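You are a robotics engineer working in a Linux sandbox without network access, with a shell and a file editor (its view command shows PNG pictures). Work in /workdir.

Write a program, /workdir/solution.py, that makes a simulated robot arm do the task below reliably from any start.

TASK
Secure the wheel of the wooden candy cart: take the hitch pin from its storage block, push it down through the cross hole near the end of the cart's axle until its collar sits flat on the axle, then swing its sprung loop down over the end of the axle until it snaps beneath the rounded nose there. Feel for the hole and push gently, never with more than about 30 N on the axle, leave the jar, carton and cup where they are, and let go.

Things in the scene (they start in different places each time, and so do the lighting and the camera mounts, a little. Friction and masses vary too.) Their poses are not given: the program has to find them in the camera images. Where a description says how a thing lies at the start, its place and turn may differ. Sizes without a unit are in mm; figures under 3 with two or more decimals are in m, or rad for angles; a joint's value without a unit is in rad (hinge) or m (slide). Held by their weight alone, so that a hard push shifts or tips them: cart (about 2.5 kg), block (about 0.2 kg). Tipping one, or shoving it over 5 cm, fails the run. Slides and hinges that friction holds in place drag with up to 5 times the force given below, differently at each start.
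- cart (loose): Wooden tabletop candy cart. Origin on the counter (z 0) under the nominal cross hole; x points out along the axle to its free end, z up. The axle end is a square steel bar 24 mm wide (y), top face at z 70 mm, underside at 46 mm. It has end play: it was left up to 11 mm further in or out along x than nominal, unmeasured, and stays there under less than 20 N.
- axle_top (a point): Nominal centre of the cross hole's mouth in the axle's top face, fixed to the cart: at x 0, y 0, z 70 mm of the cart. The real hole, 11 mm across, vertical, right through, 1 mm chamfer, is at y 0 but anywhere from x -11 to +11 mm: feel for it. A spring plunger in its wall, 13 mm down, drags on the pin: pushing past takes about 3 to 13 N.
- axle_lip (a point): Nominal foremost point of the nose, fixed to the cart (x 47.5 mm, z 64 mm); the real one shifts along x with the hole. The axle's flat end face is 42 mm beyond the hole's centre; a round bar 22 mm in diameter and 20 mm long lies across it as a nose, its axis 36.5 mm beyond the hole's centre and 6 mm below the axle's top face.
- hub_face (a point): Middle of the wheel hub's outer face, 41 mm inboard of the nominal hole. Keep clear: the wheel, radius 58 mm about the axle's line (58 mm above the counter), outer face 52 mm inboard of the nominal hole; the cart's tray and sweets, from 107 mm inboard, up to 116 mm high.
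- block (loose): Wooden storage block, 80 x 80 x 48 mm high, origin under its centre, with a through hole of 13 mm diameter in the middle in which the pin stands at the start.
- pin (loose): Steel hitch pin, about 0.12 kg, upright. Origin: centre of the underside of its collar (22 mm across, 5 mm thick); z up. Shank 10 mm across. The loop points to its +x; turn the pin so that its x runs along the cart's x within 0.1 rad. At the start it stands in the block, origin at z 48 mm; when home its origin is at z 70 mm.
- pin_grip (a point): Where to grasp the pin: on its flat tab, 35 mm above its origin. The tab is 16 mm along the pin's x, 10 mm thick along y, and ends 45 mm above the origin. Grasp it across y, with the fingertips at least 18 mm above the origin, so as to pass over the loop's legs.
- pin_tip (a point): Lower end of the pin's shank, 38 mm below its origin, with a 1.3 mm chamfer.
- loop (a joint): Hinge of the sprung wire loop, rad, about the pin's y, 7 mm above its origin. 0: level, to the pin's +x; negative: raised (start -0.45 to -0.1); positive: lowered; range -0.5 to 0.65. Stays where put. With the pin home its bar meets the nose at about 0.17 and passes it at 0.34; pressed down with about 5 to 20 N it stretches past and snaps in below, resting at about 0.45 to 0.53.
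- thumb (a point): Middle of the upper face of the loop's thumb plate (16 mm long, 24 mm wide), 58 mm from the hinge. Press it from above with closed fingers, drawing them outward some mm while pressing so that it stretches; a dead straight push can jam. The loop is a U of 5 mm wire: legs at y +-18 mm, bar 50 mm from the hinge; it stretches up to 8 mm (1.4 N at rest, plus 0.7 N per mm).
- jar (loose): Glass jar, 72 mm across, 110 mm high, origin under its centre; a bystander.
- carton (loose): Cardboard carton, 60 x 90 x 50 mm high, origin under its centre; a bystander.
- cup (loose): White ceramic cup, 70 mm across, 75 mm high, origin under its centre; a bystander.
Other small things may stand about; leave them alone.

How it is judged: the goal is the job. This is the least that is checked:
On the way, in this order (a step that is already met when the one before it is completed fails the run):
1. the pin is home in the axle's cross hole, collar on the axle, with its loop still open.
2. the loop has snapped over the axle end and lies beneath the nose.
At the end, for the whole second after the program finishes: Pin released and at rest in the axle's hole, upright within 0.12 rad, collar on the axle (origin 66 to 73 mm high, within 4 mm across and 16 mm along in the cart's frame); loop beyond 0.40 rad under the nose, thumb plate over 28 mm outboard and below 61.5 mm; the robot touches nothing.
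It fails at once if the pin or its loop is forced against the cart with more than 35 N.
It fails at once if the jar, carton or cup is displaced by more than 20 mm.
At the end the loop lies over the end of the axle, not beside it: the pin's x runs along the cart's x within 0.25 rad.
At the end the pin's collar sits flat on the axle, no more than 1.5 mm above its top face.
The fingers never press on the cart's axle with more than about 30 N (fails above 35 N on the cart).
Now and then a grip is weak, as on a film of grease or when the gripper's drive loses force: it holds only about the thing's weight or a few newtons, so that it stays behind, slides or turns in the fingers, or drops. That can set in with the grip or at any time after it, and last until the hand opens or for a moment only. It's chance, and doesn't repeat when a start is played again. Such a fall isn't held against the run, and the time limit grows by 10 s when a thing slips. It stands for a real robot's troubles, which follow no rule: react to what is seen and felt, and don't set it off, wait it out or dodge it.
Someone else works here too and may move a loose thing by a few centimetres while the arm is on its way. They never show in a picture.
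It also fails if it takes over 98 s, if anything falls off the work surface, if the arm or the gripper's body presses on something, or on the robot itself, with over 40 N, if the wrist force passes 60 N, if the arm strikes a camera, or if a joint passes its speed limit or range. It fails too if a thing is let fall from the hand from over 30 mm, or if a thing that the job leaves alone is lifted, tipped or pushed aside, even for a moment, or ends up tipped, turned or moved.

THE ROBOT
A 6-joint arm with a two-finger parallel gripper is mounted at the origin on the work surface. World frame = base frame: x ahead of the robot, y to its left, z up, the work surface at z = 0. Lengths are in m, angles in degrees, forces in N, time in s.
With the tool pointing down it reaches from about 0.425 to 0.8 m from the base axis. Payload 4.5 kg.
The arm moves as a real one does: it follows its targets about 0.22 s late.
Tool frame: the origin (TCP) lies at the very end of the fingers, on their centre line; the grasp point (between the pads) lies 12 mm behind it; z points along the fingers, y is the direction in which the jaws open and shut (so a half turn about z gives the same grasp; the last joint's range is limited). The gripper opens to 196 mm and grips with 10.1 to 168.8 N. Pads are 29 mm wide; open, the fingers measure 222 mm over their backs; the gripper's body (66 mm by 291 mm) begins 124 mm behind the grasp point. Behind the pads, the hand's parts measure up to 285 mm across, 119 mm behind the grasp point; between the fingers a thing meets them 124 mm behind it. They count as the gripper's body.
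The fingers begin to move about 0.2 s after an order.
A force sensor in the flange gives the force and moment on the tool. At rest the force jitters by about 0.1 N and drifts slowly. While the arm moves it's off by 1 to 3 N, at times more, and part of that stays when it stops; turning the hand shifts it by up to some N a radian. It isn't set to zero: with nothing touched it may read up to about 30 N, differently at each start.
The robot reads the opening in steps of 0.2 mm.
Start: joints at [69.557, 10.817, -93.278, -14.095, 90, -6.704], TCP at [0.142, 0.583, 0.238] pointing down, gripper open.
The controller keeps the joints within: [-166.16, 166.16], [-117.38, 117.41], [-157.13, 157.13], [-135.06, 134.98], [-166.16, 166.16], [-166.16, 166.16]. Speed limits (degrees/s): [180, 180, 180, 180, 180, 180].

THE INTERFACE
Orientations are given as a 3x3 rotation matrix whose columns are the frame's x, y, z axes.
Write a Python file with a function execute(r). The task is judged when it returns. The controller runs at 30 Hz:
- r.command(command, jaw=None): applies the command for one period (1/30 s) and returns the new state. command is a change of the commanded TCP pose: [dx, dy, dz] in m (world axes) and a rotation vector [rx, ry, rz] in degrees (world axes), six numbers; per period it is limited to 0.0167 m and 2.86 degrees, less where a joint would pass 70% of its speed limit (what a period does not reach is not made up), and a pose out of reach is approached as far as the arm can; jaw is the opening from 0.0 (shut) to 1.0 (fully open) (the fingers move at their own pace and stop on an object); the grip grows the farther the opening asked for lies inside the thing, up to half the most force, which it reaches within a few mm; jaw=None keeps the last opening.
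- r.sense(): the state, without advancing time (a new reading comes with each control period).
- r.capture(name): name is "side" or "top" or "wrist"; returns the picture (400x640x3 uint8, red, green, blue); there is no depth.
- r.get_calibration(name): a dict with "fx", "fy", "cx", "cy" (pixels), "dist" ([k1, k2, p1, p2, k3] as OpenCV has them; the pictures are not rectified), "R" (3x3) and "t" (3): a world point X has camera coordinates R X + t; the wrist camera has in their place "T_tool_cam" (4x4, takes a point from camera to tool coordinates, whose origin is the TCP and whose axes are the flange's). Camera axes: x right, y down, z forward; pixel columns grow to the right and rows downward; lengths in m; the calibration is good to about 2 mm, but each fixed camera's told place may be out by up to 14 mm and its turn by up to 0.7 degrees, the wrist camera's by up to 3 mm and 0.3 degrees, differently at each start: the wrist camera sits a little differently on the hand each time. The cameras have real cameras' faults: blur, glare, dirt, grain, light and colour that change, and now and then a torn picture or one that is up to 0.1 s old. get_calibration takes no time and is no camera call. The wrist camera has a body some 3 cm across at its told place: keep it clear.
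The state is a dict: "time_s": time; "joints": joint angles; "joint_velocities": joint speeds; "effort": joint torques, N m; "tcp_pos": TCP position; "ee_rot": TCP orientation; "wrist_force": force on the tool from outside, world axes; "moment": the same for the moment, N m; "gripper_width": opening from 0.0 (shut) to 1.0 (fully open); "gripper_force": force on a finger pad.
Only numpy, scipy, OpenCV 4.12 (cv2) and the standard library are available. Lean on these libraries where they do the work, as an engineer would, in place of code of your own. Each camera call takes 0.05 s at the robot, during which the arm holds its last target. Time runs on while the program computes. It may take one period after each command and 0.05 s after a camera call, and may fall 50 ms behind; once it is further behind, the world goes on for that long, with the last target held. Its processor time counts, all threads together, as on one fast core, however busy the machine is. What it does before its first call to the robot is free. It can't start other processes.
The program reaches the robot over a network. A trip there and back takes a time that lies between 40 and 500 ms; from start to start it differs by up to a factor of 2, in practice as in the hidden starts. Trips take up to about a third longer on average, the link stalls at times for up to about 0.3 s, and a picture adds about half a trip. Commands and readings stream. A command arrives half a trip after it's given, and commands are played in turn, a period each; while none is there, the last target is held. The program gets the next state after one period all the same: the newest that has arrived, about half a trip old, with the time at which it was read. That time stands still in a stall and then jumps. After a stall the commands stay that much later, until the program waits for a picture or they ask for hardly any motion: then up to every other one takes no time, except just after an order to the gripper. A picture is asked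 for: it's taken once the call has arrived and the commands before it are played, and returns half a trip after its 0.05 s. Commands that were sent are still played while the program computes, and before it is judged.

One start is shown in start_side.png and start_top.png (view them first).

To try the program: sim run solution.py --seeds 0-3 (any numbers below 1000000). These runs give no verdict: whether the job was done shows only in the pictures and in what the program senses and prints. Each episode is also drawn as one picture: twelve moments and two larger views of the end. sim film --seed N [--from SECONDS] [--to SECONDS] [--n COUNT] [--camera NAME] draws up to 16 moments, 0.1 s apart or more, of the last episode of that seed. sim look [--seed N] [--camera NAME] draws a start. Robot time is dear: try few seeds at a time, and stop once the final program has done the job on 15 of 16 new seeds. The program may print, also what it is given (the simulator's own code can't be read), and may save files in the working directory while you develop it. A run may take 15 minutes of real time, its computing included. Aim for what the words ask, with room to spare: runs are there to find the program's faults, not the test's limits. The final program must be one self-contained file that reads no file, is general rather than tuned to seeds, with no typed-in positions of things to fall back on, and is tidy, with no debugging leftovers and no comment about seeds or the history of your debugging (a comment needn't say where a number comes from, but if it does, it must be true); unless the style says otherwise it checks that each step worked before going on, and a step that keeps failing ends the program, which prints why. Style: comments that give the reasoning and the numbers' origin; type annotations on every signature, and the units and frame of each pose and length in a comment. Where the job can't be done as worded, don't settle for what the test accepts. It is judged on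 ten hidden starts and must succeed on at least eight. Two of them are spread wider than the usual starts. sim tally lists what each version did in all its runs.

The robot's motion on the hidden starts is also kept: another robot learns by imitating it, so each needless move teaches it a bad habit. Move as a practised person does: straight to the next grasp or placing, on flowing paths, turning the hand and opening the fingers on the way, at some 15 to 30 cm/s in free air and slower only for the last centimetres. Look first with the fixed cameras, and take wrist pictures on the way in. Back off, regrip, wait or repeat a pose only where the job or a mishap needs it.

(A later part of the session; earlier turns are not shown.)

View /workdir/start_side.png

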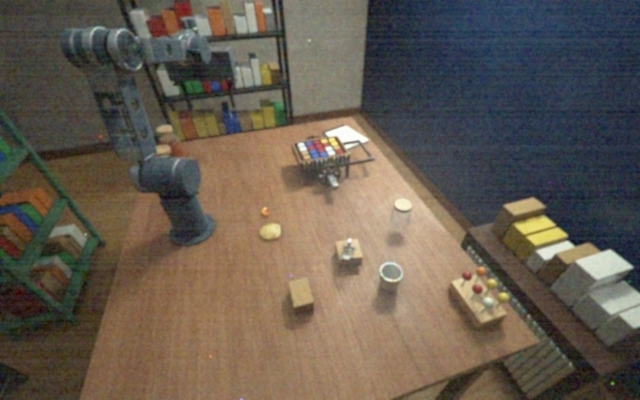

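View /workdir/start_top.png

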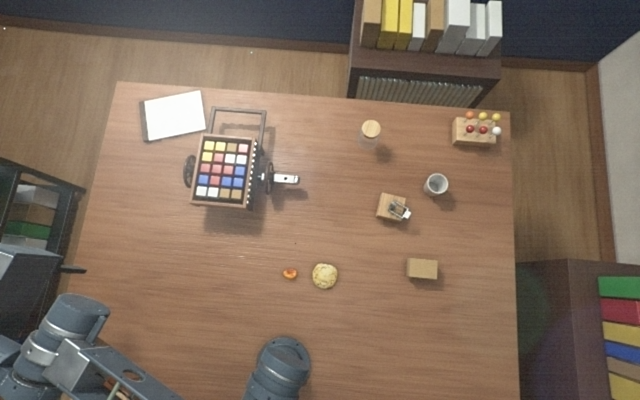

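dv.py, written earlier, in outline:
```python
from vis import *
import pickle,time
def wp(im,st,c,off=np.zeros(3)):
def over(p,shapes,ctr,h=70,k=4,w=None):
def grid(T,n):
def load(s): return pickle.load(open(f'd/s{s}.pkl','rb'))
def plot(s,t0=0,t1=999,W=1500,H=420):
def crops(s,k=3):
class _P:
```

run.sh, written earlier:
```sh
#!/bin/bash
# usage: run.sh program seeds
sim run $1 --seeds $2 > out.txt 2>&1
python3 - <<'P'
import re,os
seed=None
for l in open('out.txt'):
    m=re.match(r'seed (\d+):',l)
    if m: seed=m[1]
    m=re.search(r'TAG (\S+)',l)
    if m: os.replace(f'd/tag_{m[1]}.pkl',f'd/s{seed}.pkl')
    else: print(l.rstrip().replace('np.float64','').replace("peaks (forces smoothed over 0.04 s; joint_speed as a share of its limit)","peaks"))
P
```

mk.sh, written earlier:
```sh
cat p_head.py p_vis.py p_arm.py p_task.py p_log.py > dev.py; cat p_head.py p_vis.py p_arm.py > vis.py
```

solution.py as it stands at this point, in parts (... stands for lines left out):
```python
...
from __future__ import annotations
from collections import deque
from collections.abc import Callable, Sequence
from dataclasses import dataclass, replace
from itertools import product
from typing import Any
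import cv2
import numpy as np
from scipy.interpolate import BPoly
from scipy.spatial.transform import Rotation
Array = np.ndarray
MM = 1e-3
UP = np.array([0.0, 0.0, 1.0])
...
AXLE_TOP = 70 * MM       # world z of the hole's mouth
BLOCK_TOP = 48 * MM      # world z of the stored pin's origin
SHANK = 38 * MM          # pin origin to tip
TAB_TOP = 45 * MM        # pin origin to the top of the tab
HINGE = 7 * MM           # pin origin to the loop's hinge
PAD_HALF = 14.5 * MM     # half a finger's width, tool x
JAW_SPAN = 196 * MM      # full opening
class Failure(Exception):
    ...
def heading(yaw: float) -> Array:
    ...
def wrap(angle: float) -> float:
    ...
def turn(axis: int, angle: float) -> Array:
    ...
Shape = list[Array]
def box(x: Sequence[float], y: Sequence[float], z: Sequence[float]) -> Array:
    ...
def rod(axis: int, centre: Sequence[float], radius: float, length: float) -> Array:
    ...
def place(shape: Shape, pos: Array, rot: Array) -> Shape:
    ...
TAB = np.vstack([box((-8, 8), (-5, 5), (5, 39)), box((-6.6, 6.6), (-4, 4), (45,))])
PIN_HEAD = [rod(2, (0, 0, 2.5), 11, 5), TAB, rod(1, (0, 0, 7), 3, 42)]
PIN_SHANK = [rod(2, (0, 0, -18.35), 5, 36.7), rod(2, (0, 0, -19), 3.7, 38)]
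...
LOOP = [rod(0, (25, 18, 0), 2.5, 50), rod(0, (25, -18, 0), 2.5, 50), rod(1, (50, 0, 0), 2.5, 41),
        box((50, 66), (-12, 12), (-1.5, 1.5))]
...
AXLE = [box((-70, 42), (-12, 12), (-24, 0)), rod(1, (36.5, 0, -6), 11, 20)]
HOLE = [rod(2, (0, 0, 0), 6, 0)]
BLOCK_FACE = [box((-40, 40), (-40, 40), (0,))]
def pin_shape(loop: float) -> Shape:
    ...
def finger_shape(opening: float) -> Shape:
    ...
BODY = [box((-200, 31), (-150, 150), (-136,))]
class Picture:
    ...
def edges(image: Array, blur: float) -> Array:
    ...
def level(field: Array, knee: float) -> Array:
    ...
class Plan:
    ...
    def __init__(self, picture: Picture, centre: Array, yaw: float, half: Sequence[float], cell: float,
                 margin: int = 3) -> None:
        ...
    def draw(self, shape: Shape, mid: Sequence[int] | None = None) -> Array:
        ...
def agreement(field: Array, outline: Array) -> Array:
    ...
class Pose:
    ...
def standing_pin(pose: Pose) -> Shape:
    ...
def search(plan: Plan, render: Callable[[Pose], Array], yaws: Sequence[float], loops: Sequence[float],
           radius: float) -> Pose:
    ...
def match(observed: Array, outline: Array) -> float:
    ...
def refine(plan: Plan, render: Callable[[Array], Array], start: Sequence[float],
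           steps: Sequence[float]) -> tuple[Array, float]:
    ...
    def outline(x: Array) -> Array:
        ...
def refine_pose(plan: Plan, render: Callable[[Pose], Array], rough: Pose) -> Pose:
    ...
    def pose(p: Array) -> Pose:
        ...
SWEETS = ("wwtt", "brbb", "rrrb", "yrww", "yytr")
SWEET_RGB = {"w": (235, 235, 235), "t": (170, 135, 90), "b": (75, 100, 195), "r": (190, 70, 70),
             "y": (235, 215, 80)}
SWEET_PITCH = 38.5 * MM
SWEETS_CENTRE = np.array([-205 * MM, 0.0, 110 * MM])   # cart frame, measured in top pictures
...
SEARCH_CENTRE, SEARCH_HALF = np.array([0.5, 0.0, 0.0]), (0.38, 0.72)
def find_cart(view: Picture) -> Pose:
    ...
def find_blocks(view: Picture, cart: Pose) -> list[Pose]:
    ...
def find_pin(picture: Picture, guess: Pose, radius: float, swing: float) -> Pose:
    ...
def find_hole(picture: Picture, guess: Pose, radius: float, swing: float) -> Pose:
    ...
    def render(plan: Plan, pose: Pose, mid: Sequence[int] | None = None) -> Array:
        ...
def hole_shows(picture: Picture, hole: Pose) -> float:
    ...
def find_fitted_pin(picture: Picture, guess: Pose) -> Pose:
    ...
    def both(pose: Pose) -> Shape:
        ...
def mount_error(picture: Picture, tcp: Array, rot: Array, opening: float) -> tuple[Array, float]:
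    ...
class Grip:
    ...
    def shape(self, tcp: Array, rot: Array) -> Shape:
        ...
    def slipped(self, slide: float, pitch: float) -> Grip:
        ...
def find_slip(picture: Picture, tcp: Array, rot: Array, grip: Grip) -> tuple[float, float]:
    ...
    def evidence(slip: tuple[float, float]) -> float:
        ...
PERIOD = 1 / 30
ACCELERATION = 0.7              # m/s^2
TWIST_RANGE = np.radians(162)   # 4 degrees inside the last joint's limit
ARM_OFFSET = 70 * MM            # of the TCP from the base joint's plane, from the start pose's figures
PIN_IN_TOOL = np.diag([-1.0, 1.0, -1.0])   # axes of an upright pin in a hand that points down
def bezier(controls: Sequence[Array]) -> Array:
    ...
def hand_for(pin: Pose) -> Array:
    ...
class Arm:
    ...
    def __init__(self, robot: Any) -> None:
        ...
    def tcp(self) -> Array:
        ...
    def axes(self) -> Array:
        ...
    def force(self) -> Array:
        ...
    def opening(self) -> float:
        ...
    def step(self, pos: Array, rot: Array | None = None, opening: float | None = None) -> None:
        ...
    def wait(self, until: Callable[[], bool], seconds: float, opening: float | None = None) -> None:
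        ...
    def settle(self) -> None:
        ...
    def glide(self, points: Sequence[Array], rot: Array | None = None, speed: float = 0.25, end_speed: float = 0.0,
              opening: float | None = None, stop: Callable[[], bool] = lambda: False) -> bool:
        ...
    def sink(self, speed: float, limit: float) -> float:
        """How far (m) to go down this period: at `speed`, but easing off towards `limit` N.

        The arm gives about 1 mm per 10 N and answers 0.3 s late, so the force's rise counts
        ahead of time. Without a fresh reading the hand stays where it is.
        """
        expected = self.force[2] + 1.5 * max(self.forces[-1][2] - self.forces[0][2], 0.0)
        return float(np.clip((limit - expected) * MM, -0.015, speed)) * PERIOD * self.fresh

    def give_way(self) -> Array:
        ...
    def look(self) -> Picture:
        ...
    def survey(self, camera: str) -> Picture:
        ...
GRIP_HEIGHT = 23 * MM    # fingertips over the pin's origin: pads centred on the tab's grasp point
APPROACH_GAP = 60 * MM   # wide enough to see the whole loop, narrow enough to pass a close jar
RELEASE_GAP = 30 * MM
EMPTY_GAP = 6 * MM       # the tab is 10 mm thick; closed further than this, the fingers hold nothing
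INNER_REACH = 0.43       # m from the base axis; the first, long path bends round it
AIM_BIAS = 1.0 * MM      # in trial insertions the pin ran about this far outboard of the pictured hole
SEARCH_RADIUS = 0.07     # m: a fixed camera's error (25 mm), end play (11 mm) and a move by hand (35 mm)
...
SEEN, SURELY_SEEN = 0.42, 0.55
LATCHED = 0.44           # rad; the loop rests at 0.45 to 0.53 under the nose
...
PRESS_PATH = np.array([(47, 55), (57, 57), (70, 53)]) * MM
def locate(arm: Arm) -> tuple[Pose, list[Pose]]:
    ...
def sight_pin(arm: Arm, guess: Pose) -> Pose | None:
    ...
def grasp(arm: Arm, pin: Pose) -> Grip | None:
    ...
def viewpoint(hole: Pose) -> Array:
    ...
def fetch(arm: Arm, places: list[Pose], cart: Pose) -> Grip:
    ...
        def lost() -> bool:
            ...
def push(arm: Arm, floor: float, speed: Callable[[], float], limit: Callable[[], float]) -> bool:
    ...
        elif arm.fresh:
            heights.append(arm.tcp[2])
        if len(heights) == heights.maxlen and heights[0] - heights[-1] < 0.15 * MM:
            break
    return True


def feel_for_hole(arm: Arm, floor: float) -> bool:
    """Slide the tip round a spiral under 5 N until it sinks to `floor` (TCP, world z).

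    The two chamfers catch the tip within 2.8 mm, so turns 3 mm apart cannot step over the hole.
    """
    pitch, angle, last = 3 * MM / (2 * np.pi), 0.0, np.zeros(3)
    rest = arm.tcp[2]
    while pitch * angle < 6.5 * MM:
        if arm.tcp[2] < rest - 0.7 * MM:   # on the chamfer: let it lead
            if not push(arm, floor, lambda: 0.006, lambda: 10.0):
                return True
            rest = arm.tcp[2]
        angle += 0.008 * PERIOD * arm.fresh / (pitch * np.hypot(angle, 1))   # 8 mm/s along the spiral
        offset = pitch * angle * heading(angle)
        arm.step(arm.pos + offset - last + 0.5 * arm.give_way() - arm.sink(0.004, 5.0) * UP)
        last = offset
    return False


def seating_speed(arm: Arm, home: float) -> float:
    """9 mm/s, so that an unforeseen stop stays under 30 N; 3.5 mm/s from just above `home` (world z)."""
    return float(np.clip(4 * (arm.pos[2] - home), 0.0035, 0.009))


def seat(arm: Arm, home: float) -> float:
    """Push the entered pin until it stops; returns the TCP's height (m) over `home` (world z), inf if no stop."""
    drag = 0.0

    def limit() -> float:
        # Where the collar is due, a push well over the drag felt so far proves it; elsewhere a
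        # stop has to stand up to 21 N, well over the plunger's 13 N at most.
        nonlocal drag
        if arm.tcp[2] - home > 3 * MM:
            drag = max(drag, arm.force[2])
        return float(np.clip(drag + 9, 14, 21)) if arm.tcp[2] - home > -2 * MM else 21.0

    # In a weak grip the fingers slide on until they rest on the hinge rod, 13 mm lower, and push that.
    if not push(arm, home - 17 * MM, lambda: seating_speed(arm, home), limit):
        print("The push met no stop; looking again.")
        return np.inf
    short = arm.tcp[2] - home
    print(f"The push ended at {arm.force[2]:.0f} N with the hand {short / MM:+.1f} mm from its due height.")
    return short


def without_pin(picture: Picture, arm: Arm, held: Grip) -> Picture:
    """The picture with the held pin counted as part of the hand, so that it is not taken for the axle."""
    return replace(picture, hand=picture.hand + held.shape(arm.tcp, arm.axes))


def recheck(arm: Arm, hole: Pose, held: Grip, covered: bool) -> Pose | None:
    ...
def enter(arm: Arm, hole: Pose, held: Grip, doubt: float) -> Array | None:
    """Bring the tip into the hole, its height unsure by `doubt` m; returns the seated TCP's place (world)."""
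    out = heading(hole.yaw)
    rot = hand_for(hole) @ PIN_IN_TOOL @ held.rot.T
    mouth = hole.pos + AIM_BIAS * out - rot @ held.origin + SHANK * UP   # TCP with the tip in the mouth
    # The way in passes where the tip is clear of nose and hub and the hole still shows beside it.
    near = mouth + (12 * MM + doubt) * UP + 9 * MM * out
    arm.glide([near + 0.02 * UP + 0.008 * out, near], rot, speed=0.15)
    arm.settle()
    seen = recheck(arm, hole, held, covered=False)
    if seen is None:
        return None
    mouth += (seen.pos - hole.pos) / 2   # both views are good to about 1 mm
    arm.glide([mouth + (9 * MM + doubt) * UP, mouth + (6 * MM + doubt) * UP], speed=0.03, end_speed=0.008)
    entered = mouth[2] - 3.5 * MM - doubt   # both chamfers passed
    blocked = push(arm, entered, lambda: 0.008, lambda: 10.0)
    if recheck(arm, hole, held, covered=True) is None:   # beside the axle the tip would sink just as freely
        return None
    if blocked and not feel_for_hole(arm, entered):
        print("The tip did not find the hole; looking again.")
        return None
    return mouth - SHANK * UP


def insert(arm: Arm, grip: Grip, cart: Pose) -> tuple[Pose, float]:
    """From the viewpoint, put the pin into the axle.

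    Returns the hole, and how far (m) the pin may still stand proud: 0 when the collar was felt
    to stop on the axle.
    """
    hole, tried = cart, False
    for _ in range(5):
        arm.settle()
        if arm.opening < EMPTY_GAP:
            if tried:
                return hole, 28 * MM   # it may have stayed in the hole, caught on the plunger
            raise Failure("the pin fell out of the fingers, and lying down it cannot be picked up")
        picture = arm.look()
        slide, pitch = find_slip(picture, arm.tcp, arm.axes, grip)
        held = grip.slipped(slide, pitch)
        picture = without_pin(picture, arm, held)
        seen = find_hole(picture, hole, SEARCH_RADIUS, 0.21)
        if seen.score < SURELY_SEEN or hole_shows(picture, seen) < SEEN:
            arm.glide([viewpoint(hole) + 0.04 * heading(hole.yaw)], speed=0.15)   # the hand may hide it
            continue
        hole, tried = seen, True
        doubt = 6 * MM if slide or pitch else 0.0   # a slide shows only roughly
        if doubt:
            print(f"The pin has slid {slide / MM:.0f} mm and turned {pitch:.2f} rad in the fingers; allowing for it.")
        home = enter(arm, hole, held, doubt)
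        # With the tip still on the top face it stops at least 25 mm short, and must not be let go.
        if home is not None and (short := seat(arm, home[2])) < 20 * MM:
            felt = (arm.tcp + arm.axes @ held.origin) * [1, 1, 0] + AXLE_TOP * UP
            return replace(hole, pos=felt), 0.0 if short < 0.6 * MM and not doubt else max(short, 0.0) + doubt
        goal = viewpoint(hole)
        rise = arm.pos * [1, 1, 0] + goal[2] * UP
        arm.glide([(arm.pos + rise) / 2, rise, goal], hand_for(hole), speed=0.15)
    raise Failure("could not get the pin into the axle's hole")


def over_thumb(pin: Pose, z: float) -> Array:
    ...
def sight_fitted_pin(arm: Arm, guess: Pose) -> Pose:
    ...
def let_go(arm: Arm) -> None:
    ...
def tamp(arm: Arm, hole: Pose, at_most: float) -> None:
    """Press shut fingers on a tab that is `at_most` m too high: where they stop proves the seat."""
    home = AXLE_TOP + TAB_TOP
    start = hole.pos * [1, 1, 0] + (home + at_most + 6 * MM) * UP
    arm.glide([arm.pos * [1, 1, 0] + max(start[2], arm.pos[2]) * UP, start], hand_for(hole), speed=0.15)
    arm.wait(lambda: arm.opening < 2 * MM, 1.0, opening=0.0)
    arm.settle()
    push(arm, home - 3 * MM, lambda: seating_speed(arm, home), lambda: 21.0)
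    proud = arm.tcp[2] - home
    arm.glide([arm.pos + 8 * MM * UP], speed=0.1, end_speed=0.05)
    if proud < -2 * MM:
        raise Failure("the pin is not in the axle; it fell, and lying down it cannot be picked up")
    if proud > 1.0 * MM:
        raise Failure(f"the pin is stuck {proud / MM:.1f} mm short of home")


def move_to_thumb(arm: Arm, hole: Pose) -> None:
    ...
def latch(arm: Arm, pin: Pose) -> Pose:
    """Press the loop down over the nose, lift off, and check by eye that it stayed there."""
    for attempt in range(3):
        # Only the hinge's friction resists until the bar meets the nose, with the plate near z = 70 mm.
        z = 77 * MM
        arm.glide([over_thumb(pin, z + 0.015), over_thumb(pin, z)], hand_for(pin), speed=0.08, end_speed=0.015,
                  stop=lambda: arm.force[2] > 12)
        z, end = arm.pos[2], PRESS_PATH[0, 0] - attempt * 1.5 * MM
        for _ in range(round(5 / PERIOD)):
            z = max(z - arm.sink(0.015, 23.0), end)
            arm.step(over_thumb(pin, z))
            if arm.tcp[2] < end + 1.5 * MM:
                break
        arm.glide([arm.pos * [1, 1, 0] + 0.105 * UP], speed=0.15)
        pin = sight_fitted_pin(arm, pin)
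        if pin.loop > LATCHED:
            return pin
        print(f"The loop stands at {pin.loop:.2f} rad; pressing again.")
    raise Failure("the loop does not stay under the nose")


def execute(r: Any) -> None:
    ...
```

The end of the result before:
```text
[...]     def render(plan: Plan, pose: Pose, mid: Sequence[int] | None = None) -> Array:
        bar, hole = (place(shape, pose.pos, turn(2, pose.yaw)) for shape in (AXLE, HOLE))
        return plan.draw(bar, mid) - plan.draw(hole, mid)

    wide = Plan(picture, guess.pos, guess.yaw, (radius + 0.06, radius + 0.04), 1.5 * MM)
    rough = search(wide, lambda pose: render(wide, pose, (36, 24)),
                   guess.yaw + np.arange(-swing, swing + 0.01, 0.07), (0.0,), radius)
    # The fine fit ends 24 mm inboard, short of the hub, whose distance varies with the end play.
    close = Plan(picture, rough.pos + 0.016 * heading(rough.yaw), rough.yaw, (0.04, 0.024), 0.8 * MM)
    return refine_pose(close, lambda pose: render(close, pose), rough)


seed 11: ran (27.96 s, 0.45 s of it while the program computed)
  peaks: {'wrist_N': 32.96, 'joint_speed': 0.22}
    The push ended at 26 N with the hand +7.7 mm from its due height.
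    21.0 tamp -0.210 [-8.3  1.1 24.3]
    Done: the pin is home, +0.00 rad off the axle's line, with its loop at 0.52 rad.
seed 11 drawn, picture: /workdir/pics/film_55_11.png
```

```bash
cd /workdir; python3 - <<'E'
def rep(a,b):
    global s
    assert s.count(a)==1,a
    s=s.replace(a,b)
s=open('p_task.py').read()
a=s.index("def push("); b=s.index("def feel_for_hole")
s=s[:a]+'''def push(arm: Arm, floor: float, speed: float, limit: float, stop_due: float = -np.inf) -> bool:
    """Push down with up to `limit` N, giving way sideways; True on a stall, False on reaching `floor`.

    `floor` and `stop_due` are world heights of the TCP. From just above `stop_due` the hand
    creeps at 3.5 mm/s, because the force overshoots the limit in proportion to the speed.
    """
    heights: deque[float] = deque(maxlen=7)
    for _ in range(round(15 / PERIOD)):
        if arm.tcp[2] <= floor:
            return False
        pace = float(np.clip(4 * (arm.pos[2] - stop_due), 0.0035, speed))
        arm.step(arm.pos + arm.give_way() - arm.sink(pace, limit) * UP)
        if arm.force[2] < limit - 2.5:
            heights.clear()
        elif arm.fresh:
            heights.append(arm.tcp[2])
        if len(heights) == heights.maxlen and heights[0] - heights[-1] < 0.15 * MM:
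            break
    return True


'''+s[b:]
a=s.index("def seating_speed("); b=s.index("def without_pin")
s=s[:a]+'''def seat(arm: Arm, home: float) -> float:
    """Push the entered pin until it stops; returns the TCP's height (m) over `home` (world z), inf if no stop."""
    # In a weak grip the fingers slide on until they rest on the hinge rod, 13 mm lower, and push that.
    floor = home - 17 * MM
    stalled = push(arm, floor, 0.009, GENTLE_PUSH, home)
    if stalled and not -2 * MM < arm.tcp[2] - home < SEATED:   # not where the collar is due
        stalled = push(arm, floor, 0.006, FIRM_PUSH, home)
    if not stalled:
        print("The push met no stop; looking again.")
        return np.inf
    short = arm.tcp[2] - home
    print(f"The push ended at {arm.force[2]:.0f} N with the hand {short / MM:+.1f} mm from its due height.")
    return short


'''+s[b:]
rep("push(arm, floor, lambda: 0.006, lambda: 10.0)","push(arm, floor, 0.006, TOUCH)")
rep("push(arm, entered, lambda: 0.008, lambda: 10.0)","push(arm, entered, 0.008, TOUCH)")
rep("push(arm, home - 3 * MM, lambda: seating_speed(arm, home), lambda: 21.0)","push(arm, home - 3 * MM, 0.006, FIRM_PUSH, home)")
rep("arm.sink(0.015, 23.0)","arm.sink(0.015, FIRM_PUSH + 2)")
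rep("short < 0.6 * MM and","short < SEATED and")
rep("LATCHED = ","""# Downward pushes, N: enough to ride a chamfer, just over the plunger's 13 N, and well over it.
TOUCH, GENTLE_PUSH, FIRM_PUSH = 10.0, 15.0, 21.0
SEATED = 0.6 * MM        # a stop this near the due height is the collar; 1.5 mm is allowed
LATCHED = """)
open('p_task.py','w').write(s)
E
sh mk.sh; awk 'length>120{print FILENAME": "FNR}' solution.py
sed 's/return mouth - SHANK \* UP/return mouth - (SHANK+.009) * UP/' dev.py > i_stop.py; ./run.sh i_stop.py 11 | grep -E "seed|peaks|push|tamp|Done|Stop"
./run.sh solution.py 100-107 | grep -v printed
```

```text
seed 11: ran (29.8 s, 0.29 s of it while the program computed)
  peaks: {'wrist_N': 35.16, 'joint_speed': 0.22}
    The push ended at 29 N with the hand +7.9 mm from its due height.
    22.9 tamp -0.254 [-7.9  0.9 23.9]
    Done: the pin is home, -0.03 rad off the axle's line, with its loop at 0.51 rad.
seed 11 drawn, picture: /workdir/pics/film_56_11.png
seed 100: ran (24.27 s, 0.3 s of it while the program computed)
  peaks: {'wrist_N': 21.32, 'joint_speed': 0.27}
    The push ended at 20 N with the hand -0.7 mm from its due height.
    Done: the pin is home, -0.01 rad off the axle's line, with its loop at 0.50 rad.
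seed 101: ran (23.81 s, 0.23 s of it while the program computed)
  peaks: {'wrist_N': 19.78, 'joint_speed': 0.28}
    The push ended at 18 N with the hand -0.6 mm from its due height.
    Done: the pin is home, -0.00 rad off the axle's line, with its loop at 0.49 rad.
seed 102: ran (23.6 s, 0.3 s of it while the program computed)
  peaks: {'wrist_N': 22.31, 'joint_speed': 0.24}; upsets: ['cart was moved 26 mm at 2.5 s']
    The push ended at 20 N with the hand -0.8 mm from its due height.
    Done: the pin is home, -0.01 rad off the axle's line, with its loop at 0.50 rad.
seed 103: ran (24.21 s, 0.3 s of it while the program computed)
  peaks: {'wrist_N': 22.81, 'joint_speed': 0.31}; upsets: ['cart was moved 18 mm at 2.5 s']
    The push ended at 21 N with the hand -0.6 mm from its due height.
    Done: the pin is home, -0.00 rad off the axle's line, with its loop at 0.50 rad.
seed 104: ran (22.53 s, 0.07 s of it while the program computed)
  peaks: {'wrist_N': 18.62, 'joint_speed': 0.36}
    The push ended at 18 N with the hand -0.6 mm from its due height.
    Done: the pin is home, -0.01 rad off the axle's line, with its loop at 0.49 rad.
seed 105: ran (28.02 s, 0.15 s of it while the program computed)
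  peaks: {'wrist_N': 25.88, 'joint_speed': 0.31}; upsets: ['cart was moved 29 mm at 8.4 s']
    The push ended at 25 N with the hand -10.8 mm from its due height.
    Done: the pin is home, -0.01 rad off the axle's line, with its loop at 0.52 rad.
seed 106: ran (23.6 s, 0.17 s of it while the program computed)
  peaks: {'wrist_N': 18.54, 'joint_speed': 0.22}
    The push ended at 18 N with the hand -0.6 mm from its due height.
    Done: the pin is home, -0.01 rad off the axle's line, with its loop at 0.48 rad.
seed 107: ran (29.05 s, 0.22 s of it while the program computed)
  peaks: {'wrist_N': 25.91, 'joint_speed': 0.27}
    The push ended at 22 N with the hand -10.9 mm from its due height.
    Done: the pin is home, -0.01 rad off the axle's line, with its loop at 0.51 rad.
seed 100 drawn, picture: /workdir/pics/film_64_100.png
seed 101 drawn, picture: /workdir/pics/film_64_101.png
seed 102 drawn, picture: /workdir/pics/film_64_102.png
seed 103 drawn, picture: /workdir/pics/film_64_103.png
seed 104 drawn, picture: /workdir/pics/film_64_104.png
seed 105 drawn, picture: /workdir/pics/film_64_105.png
seed 106 drawn, picture: /workdir/pics/film_64_106.png
seed 107 drawn, picture: /workdir/pics/film_64_107.png
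8 run
```

```bash
cd /workdir; python3 - <<'E'
from dv import *
log,_=load(11); i=int(np.argmax([l[0]['wrist_force'][2] for l in log])); z=log[i-40][0]['wrist_force']
for l in log[i-18:i+16]: print(round(l[0]['time_s'],3),round(l[0]['tcp_pos'][2]*1e3,2),round(l[1][2]*1e3,2),(l[0]['wrist_force']-z).round(1))
E
```

View /workdir/pics/film_64_105.png

```text
17.283 93.75 92.12 [ 18.2  -7.2 -31.5]
17.317 93.81 91.92 [ 17.6  -7.  -30.7]
17.35 93.9 91.72 [ 17.4  -6.9 -30. ]
17.383 93.93 91.52 [ 17.6  -6.7 -29.8]
17.417 93.93 91.32 [ 18.6  -6.8 -28.9]
17.45 93.93 91.12 [ 18.5  -6.6 -28. ]
17.483 93.89 90.92 [ 18.1  -6.2 -25.8]
17.517 93.86 90.72 [ 18.7  -6.1 -24.8]
17.55 93.8 90.52 [ 19.2  -6.2 -23.7]
17.583 93.72 90.32 [ 19.4  -6.  -22.9]
17.617 93.53 90.12 [ 19.7  -5.9 -22.5]
17.65 93.24 89.92 [ 19.3  -6.1 -23.1]
17.683 92.91 89.72 [ 17.3  -6.2 -18.5]
17.717 92.85 89.52 [ 14.1  -5.1 -13.1]
17.75 92.78 89.74 [ 8.8 -4.5 -5.7]
17.783 92.72 90.24 [ 4.6 -3.9 -0.2]
17.817 92.67 90.74 [ 2.  -3.7  4.1]
17.85 92.6 91.24 [-0.3 -4.8  5.5]
17.883 92.48 91.74 [-0.2 -5.3  6. ]
17.917 92.39 92.24 [-0.5 -5.5  5.8]
17.95 92.36 92.7 [-0.1 -5.5  5.6]
17.983 92.36 93.07 [-0.5 -5.1  6. ]
18.017 92.36 93.46 [ 0.3 -5.3  5.6]
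18.05 92.41 93.83 [ 2.8 -4.5  3.9]
18.083 92.56 94.14 [ 5.  -3.2  2.2]
18.117 92.75 92.56 [11.6 -5.3 -8.1]
18.15 92.87 92.56 [ 19.9  -6.7 -19.2]
18.183 92.95 92.56 [ 20.7  -7.9 -22.9]
18.217 93.0 92.56 [ 20.5  -8.3 -26.6]
18.25 93.04 92.56 [ 21.   -8.8 -26.7]
18.283 93.04 92.56 [ 20.6  -8.8 -27.5]
18.317 93.08 92.56 [ 20.4  -8.  -28.4]
18.35 93.06 92.56 [ 20.5  -7.2 -27.3]
18.383 92.99 92.56 [ 15.1  -5.2 -23.9]
```

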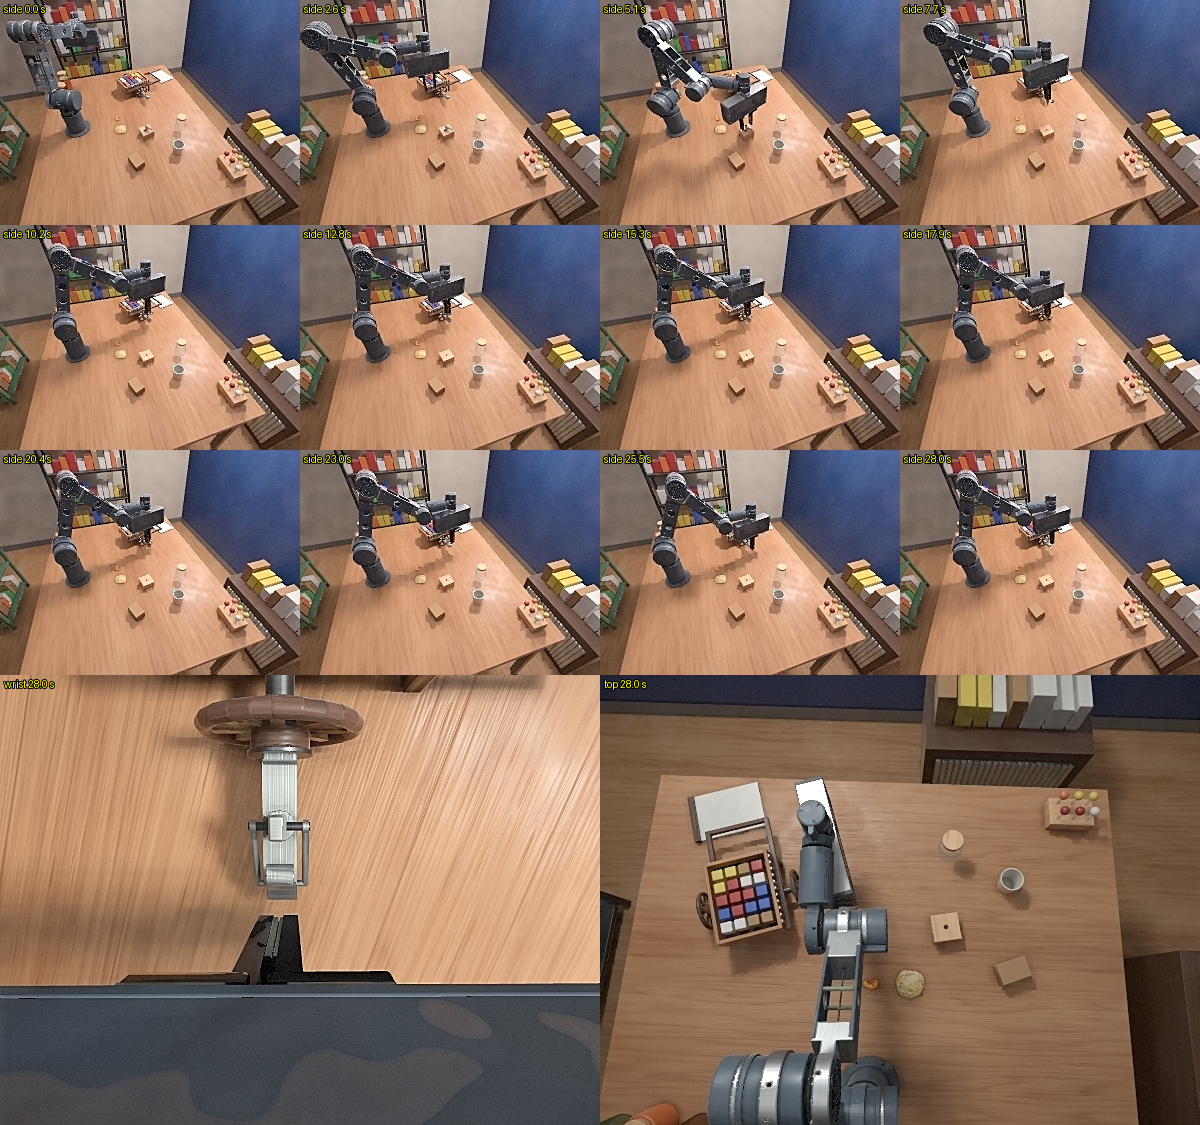

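```bash
cd /workdir; python3 - <<'E'
def rep(a,b):
    global s
    assert s.count(a)==1,a
    s=s.replace(a,b)
s=open('p_task.py').read()
rep("push(arm, floor, 0.006, FIRM_PUSH, home)","push(arm, floor, CREEP, FIRM_PUSH)")
rep("push(arm, home - 3 * MM, 0.006, FIRM_PUSH, home)","push(arm, home - 3 * MM, 0.008, FIRM_PUSH, home + at_most)")
rep("0.0035, speed))","CREEP, speed))")
rep("creeps at 3.5 mm/s, because the force overshoots the limit in proportion to the speed.","creeps.")
rep('''    `floor` and `stop_due` are world heights of the TCP. From just above `stop_due` the hand
    creeps.''','''    `floor` and `stop_due` are world heights of the TCP; from just above `stop_due` the hand creeps.''')
rep("SEATED = ","CREEP = 0.0035           # m/s; the force overshoots its limit with speed, at this one by about 5 N\nSEATED = ")
rep("push(arm, floor, 0.009, GENTLE_PUSH","push(arm, floor, 0.008, GENTLE_PUSH")
open('p_task.py','w').write(s)
s=open('p_arm.py').read()
rep("-0.015, speed)","-0.008, speed)")
open('p_arm.py','w').write(s)
E
sh mk.sh; awk 'length>120{print FILENAME": "FNR}' solution.py
sed 's/return mouth - SHANK \* UP/return mouth - (SHANK+.009) * UP/' dev.py > i_stop.py; ./run.sh i_stop.py 11 | grep -E "seed|peaks|push|tamp|Done|Stop"; python3 -c "
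from dv import *
cv2.imwrite('m2.png',plot(11,9.5))"
```

View /workdir/m2.png

```text
seed 11: ran (31.17 s, 0.29 s of it while the program computed)
  peaks: {'wrist_N': 32.13, 'joint_speed': 0.22}
    The push ended at 31 N with the hand +7.9 mm from its due height.
    24.3 tamp -0.228 [-8.2  0.7 24.1]
    Done: the pin is home, +0.00 rad off the axle's line, with its loop at 0.51 rad.
seed 11 drawn, picture: /workdir/pics/film_65_11.png
```

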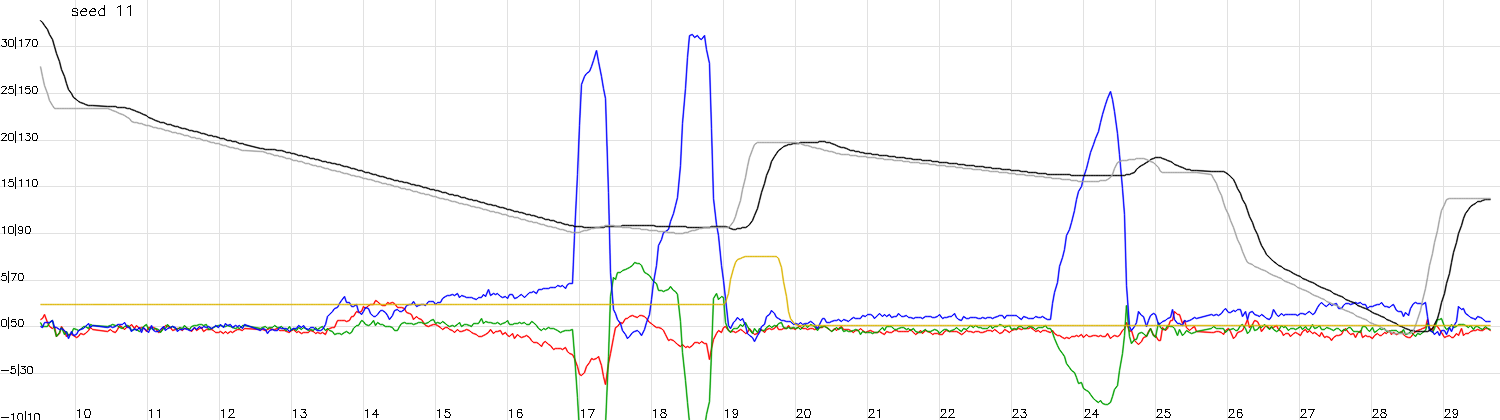

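```bash
cd /workdir; python3 - <<'E'
def rep(a,b):
    global s
    assert s.count(a)==1,a
    s=s.replace(a,b)
s=open('p_task.py').read()
rep('''    if stalled and not -2 * MM < arm.tcp[2] - home < SEATED:   # not where the collar is due
''','''    # A stop away from where the collar is due counts only once it has borne a firm push.
    if stalled and not -2 * MM < arm.tcp[2] - home < SEATED and arm.force[2] < FIRM_PUSH - 3:
''')
open('p_task.py','w').write(s)
E
sh mk.sh; awk 'length>120{print FILENAME": "FNR}' solution.py
sed 's/return mouth - SHANK \* UP/return mouth - (SHANK+.009) * UP/' dev.py > i_stop.py; ./run.sh i_stop.py 11 | grep -E "seed|peaks|push|tamp|Done|Stop"; sed -n 330,612p solution.py
```

```text
seed 11: ran (29.84 s, 0.4 s of it while the program computed)
  peaks: {'wrist_N': 32.16, 'joint_speed': 0.22}
    The push ended at 25 N with the hand +7.9 mm from its due height.
    22.9 tamp -0.201 [-7.7  1.1 23.6]
    Done: the pin is home, +0.00 rad off the axle's line, with its loop at 0.51 rad.
seed 11 drawn, picture: /workdir/pics/film_66_11.png


def hole_shows(picture: Picture, hole: Pose) -> float:
    """How well (-1 to 1) the picture shows a dark or wood-coloured disc where the hole should be."""
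    plan = Plan(picture, hole.pos, hole.yaw, (0.012, 0.012), 0.8 * MM)
    outline = -edges(plan.draw(place(HOLE, hole.pos, np.eye(3))), 1.0) * plan.seen
    return match(edges(plan.steel + 0.5 * plan.light, 0.8), outline)


def find_fitted_pin(picture: Picture, guess: Pose) -> Pose:
    """The pin in the axle, with its loop's angle; the score counts the pin's outline only."""
    def both(pose: Pose) -> Shape:
        return standing_pin(pose) + place(AXLE, pose.pos, turn(2, pose.yaw))

    wide = Plan(picture, guess.pos, guess.yaw, (0.125, 0.09), 2 * MM)
    rough = search(wide, lambda pose: wide.draw(both(pose), (38, 22)),
                   guess.yaw + np.array([-0.1, 0.0, 0.1]), (-0.3, 0.1, 0.3, 0.5), 0.045)
    close = Plan(picture, rough.pos + 0.03 * heading(rough.yaw), rough.yaw, (0.05, 0.032), MM)
    pin = refine_pose(close, lambda pose: close.draw(both(pose)), rough)
    bare = cv2.dilate(close.draw(place(AXLE, pin.pos, turn(2, pin.yaw))), np.ones((3, 3), np.uint8)) == 0
    outline = edges(close.draw(both(pin)), 1.0) * bare[..., None] * close.seen
    return replace(pin, score=match(edges(close.steel, 0.8), outline))


def mount_error(picture: Picture, tcp: Array, rot: Array, opening: float) -> tuple[Array, float]:
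    """How far (tool frame) the camera really sits from where the picture says, and the match.

    The fingertips' place is known, so if they appear shifted, the camera is shifted the other way.
    """
    plan = Plan(replace(picture, hand=[]), tcp + 0.008 * rot[:, 0], np.arctan2(rot[1, 0], rot[0, 0]),
                (0.018, opening / 2 + 0.03), 0.7 * MM)
    plan.steel = plan.steel - plan.light    # the fingers are dark as well as grey
    fingers = finger_shape(opening)
    rough = search(plan, lambda _: plan.draw(place(fingers, tcp, rot)), (0.0,), (0.0,), 6 * MM)
    shift, score = refine(plan, lambda p: plan.draw(place(fingers, tcp + [*p, 0], rot)),
                          (rough.pos - plan.centre)[:2], (0.35 * MM, 0.35 * MM))
    return -rot.T @ [*shift, 0], score


@dataclass
class Grip:
    """The held pin's frame in the tool frame."""
    origin: Array    # the pin's origin, tool frame
    rot: Array       # the pin's axes, tool frame

    def shape(self, tcp: Array, rot: Array) -> Shape:
        """The held pin without its loop (world frame), for a hand at this world pose."""
        return place(PIN_HEAD + PIN_SHANK, tcp + rot @ self.origin, rot @ self.rot)

    def slipped(self, slide: float, pitch: float) -> Grip:
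        """After sliding `slide` m out of the fingers and swinging `pitch` rad, loop downwards."""
        pivot = np.array([self.origin[0], 0.0, -0.011])   # middle of the tab's overlap with the pads
        rot = self.rot @ turn(1, pitch)
        return Grip(pivot + rot @ (self.rot.T @ (self.origin - pivot) - slide * UP), rot)


def find_slip(picture: Picture, tcp: Array, rot: Array, grip: Grip) -> tuple[float, float]:
    """Slide (m) and pitch (rad) of the held pin since the grasp; zeros unless they clearly show.

    The tip and collar show ahead of the fingers, the top of the tab between them.
    """
    plan = Plan(picture, tcp + rot @ [0.008, 0.0, 0.02], np.arctan2(rot[1, 0], rot[0, 0]), (0.036, 0.014),
                0.7 * MM, margin=1)
    # The shank mirrors the wood around it, so edges in brightness count too, of either sign.
    steel, light = (level(edges(channel, 0.8), 0.08) for channel in (plan.steel, plan.light))

    def evidence(slip: tuple[float, float]) -> float:
        held = grip.slipped(*slip)
        outline = edges(plan.draw(held.shape(tcp, rot)), 0.7) * plan.seen
        found = (steel * outline).sum() + np.abs((light * outline).sum(-1)).sum()
        return found - 0.7 * np.linalg.norm(outline, axis=-1).sum()   # outline with no edge under it counts against

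    slips = list(product(np.arange(-12, 19, 3) * MM, np.arange(-0.12, 0.31, 0.03)))
    scores = np.array([evidence(slip) for slip in slips])
    # A tip that does not stand out reads as a small negative pitch; feeling for the hole covers that much.
    small = np.array([abs(slide) < 4 * MM and -0.07 < pitch < 0.04 for slide, pitch in slips])
    return slips[scores.argmax()] if scores.max() > scores[small].max() + 6 else (0.0, 0.0)


# ---------------------------------------------------------------- the arm
PERIOD = 1 / 30
ACCELERATION = 0.7              # m/s^2
TWIST_RANGE = np.radians(162)   # 4 degrees inside the last joint's limit
ARM_OFFSET = 70 * MM            # of the TCP from the base joint's plane, from the start pose's figures
PIN_IN_TOOL = np.diag([-1.0, 1.0, -1.0])   # axes of an upright pin in a hand that points down


def bezier(controls: Sequence[Array]) -> Array:
    """100 points along the Bezier curve with these control points."""
    return BPoly(np.array(controls)[:, None], [0, 1])(np.linspace(0, 1, 100))


def hand_for(pin: Pose) -> Array:
    """Tool axes (world) for grasping this pin, as nearly as the last joint's range allows.

    The pin turns freely in its block, so the closing pads make up what is missing.
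    """
    base = np.arctan2(pin.pos[1], pin.pos[0]) - np.arcsin(ARM_OFFSET / np.hypot(*pin.pos[:2]))
    twist = np.clip(wrap(base - pin.yaw - np.pi), -TWIST_RANGE, TWIST_RANGE)
    return turn(2, base - twist - np.pi) @ PIN_IN_TOOL


class Arm:
    """The robot, with its commanded TCP pose (world frame) and its newest readings."""

    def __init__(self, robot: Any) -> None:
        self.robot = robot
        self.state = robot.sense()
        self.pos, self.rot = self.tcp, self.axes   # commanded
        self.speed = 0.0                           # commanded, m/s
        self.lens = robot.get_calibration("wrist")
        self.mount = np.array(self.lens["T_tool_cam"])
        self.mount_checked = False
        self.forces = deque([self.state["wrist_force"]] * 4, maxlen=4)
        self.zero = self.forces[0]
        self.fresh = True                          # False while the link stalls

    @property
    def tcp(self) -> Array:
        """Measured TCP position, world."""
        return np.array(self.state["tcp_pos"])

    @property
    def axes(self) -> Array:
        """Measured tool axes, world."""
        return np.array(self.state["ee_rot"])

    @property
    def force(self) -> Array:
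        """Force on the hand since the last `settle`, world axes."""
        return self.forces[-1] - self.zero

    @property
    def opening(self) -> float:
        """Measured gap between the pads, m."""
        return self.state["gripper_width"] * JAW_SPAN

    def step(self, pos: Array, rot: Array | None = None, opening: float | None = None) -> None:
        """Command this TCP pose, and jaw opening in m, for one period."""
        rot = self.rot if rot is None else rot
        spin = Rotation.from_matrix(rot @ self.rot.T).as_rotvec(degrees=True)
        before = self.state["time_s"]
        self.state = self.robot.command([*(pos - self.pos), *spin], jaw=None if opening is None else opening / JAW_SPAN)
        self.pos, self.rot = pos, rot
        self.fresh = self.state["time_s"] > before
        if self.fresh:
            self.forces.append(self.state["wrist_force"])

    def wait(self, until: Callable[[], bool], seconds: float, opening: float | None = None) -> None:
        """Hold the pose until a condition is met, at most for `seconds`."""
        self.speed = 0.0
        for _ in range(round(seconds / PERIOD)):
            self.step(self.pos, opening=opening)
            if until():
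                break

    def settle(self) -> None:
        """Let the lagging arm arrive, in free air, and take the force it reads there as zero."""
        self.wait(lambda: np.abs(self.state["joint_velocities"]).max() < 1.0
                  and np.linalg.norm(self.tcp - self.pos) < 2 * MM, 1.2)
        self.zero = np.mean(self.forces, axis=0)

    def glide(self, points: Sequence[Array], rot: Array | None = None, speed: float = 0.25, end_speed: float = 0.0,
              opening: float | None = None, stop: Callable[[], bool] = lambda: False) -> bool:
        """Follow the Bezier curve from here via `points` (world), turning to `rot`; False if stopped."""
        path = bezier([self.pos, *points])
        along = np.append(0, np.cumsum(np.linalg.norm(np.diff(path, axis=0), axis=1)))
        length, first = along[-1] + 1e-9, self.rot
        spin = Rotation.from_matrix((first if rot is None else rot) @ first.T).as_rotvec()
        speed = min(speed, 0.8 * length / (np.linalg.norm(spin) + 1e-9))   # the turn peaks at 1.2 of 1.5 rad/s allowed
        done = 0.0
        while done < length:
            if stop():
                self.speed = 0.0
                return False
            braking = np.sqrt(end_speed ** 2 + 2 * ACCELERATION * (length - done))
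            self.speed = min(self.speed + ACCELERATION * PERIOD, speed, braking)
            done = min(done + self.speed * PERIOD, length)
            share = (done / length) ** 2 * (3 - 2 * done / length)
            self.step(np.array([np.interp(done, along, c) for c in path.T]),
                      Rotation.from_rotvec(spin * share).as_matrix() @ first, opening)
        self.speed = end_speed
        return True

    def sink(self, speed: float, limit: float) -> float:
        """How far (m) to go down this period: at `speed`, but easing off towards `limit` N.

        The arm gives about 1 mm per 10 N and answers 0.3 s late, so the force's rise counts
        ahead of time. Without a fresh reading the hand stays where it is.
        """
        expected = self.force[2] + 1.5 * max(self.forces[-1][2] - self.forces[0][2], 0.0)
        return float(np.clip((limit - expected) * MM, -0.008, speed)) * PERIOD * self.fresh

    def give_way(self) -> Array:
        """A sideways step (world, m) along the sideways force, ignoring 0.7 N of sensor noise."""
        side = self.force * [1, 1, 0]
        size = np.linalg.norm(side) + 1e-9
        return side / size * max(size - 0.7, 0.0) * 0.6 * MM * PERIOD * self.fresh

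    def look(self) -> Picture:
        """A wrist picture. The first one that shows the fingertips well corrects the camera's mount."""
        image = self.robot.capture("wrist")
        self.state = self.robot.sense()
        picture = Picture(image, self.lens, self.axes @ self.mount[:3, :3], self.tcp + self.axes @ self.mount[:3, 3],
                          place(finger_shape(self.opening) + BODY, self.tcp, self.axes))
        if not self.mount_checked and self.opening > 25 * MM:
            error, score = mount_error(picture, self.tcp, self.axes, self.opening)
            if score > 0.5:
                self.mount[:3, 3] += error
                self.mount_checked = True
                picture.eye = picture.eye + self.axes @ error
        return picture

    def survey(self, camera: str) -> Picture:
        """A picture from a fixed camera."""
        lens = self.robot.get_calibration(camera)
        return Picture(self.robot.capture(camera), lens, lens["R"].T, -lens["R"].T @ lens["t"], [])


# ---------------------------------------------------------------- the job
GRIP_HEIGHT = 23 * MM    # fingertips over the pin's origin: pads centred on the tab's grasp point
APPROACH_GAP = 60 * MM   # wide enough to see the whole loop, narrow enough to pass a close jar
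RELEASE_GAP = 30 * MM
EMPTY_GAP = 6 * MM       # the tab is 10 mm thick; closed further than this, the fingers hold nothing
INNER_REACH = 0.43       # m from the base axis; the first, long path bends round it
AIM_BIAS = 1.0 * MM      # in trial insertions the pin ran about this far outboard of the pictured hole
SEARCH_RADIUS = 0.07     # m: a fixed camera's error (25 mm), end play (11 mm) and a move by hand (35 mm)
# In trial pictures true matches scored 0.8 to 0.95 (0.57 through haze), and bare wood under 0.4.
SEEN, SURELY_SEEN = 0.42, 0.55
# Downward pushes, N: enough to ride a chamfer, just over the plunger's 13 N, and well over it.
TOUCH, GENTLE_PUSH, FIRM_PUSH = 10.0, 15.0, 21.0
CREEP = 0.0035           # m/s; the force overshoots its limit with speed, at this one by about 5 N
SEATED = 0.6 * MM        # a stop this near the due height is the collar; 1.5 mm is allowed
LATCHED = 0.44           # rad; the loop rests at 0.45 to 0.53 under the nose
# Path of the fingers' inboard edge while pressing, as (world z, distance from the hole), lowest
# first. It starts outboard of the loop's bar, draws 4 mm outward while the bar rides over the
# nose (0.17 to 0.34 rad), and ends on the thumb plate at 0.52 rad, 5 mm or more clear of the nose.
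PRESS_PATH = np.array([(47, 55), (57, 57), (70, 53)]) * MM


def locate(arm: Arm) -> tuple[Pose, list[Pose]]:
    """The cart and the likely places of the pin, best first, from the fixed cameras."""
    carts: list[Pose] = []
    pins: list[Pose] = []
    for camera in ("top", "side", "top"):   # more views only if glare or dirt spoils the first
        view = arm.survey(camera)
        carts.append(find_cart(view))
        cart = max(carts, key=lambda pose: pose.score)
        pins += find_blocks(view, cart)
        if cart.score > 0.5 and max(pin.score for pin in pins) > 1.0:
            break
    if cart.score < 0.35:
        raise Failure("the fixed cameras do not show the cart")

    # Finds within 5 cm of each other are one thing seen in several views, and their scores add up.
    places: list[Pose] = []
    for pin in pins:
        same = next((p for p in places if np.linalg.norm(p.pos - pin.pos) < 0.05), None)
        if same is None:
            places.append(pin)
        else:
            same.score += pin.score
    return cart, sorted(places, key=lambda pose: -pose.score)[:3]


def sight_pin(arm: Arm, guess: Pose) -> Pose | None:
    """Hover over the guess and find the stored pin with the wrist camera."""
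    hover = guess.pos + 0.085 * UP   # fingertips 40 mm over the tab and 23 mm over the jar's height
    way = [hover]
    if np.linalg.norm((hover - arm.pos)[:2]) > 0.1:
        # Stay high over the cart and the bystanders, and outside the inner edge of the reach.
        via = (arm.pos + hover) / 2 * [1, 1, 0] + 0.22 * UP
        way = [via, hover + 0.05 * UP, hover]
        nearest = min(INNER_REACH, np.hypot(*hover[:2]), np.hypot(*arm.pos[:2])) - 5 * MM
        while np.hypot(*bezier([arm.pos, *way]).T[:2]).min() < nearest and np.hypot(*via[:2]) < 0.8:
            via[:2] *= 1.03
    arm.glide(way, hand_for(guess), speed=0.3, opening=APPROACH_GAP)
    arm.settle()
    pin = find_pin(arm.look(), guess, SEARCH_RADIUS, 0.4)
    if pin.score < SURELY_SEEN:
        # The hand may hide it, or it has turned: look from further out and up, for any heading.
        arm.glide([hover + 0.04 * heading(guess.yaw) + 0.03 * UP], speed=0.15)
        arm.settle()
```

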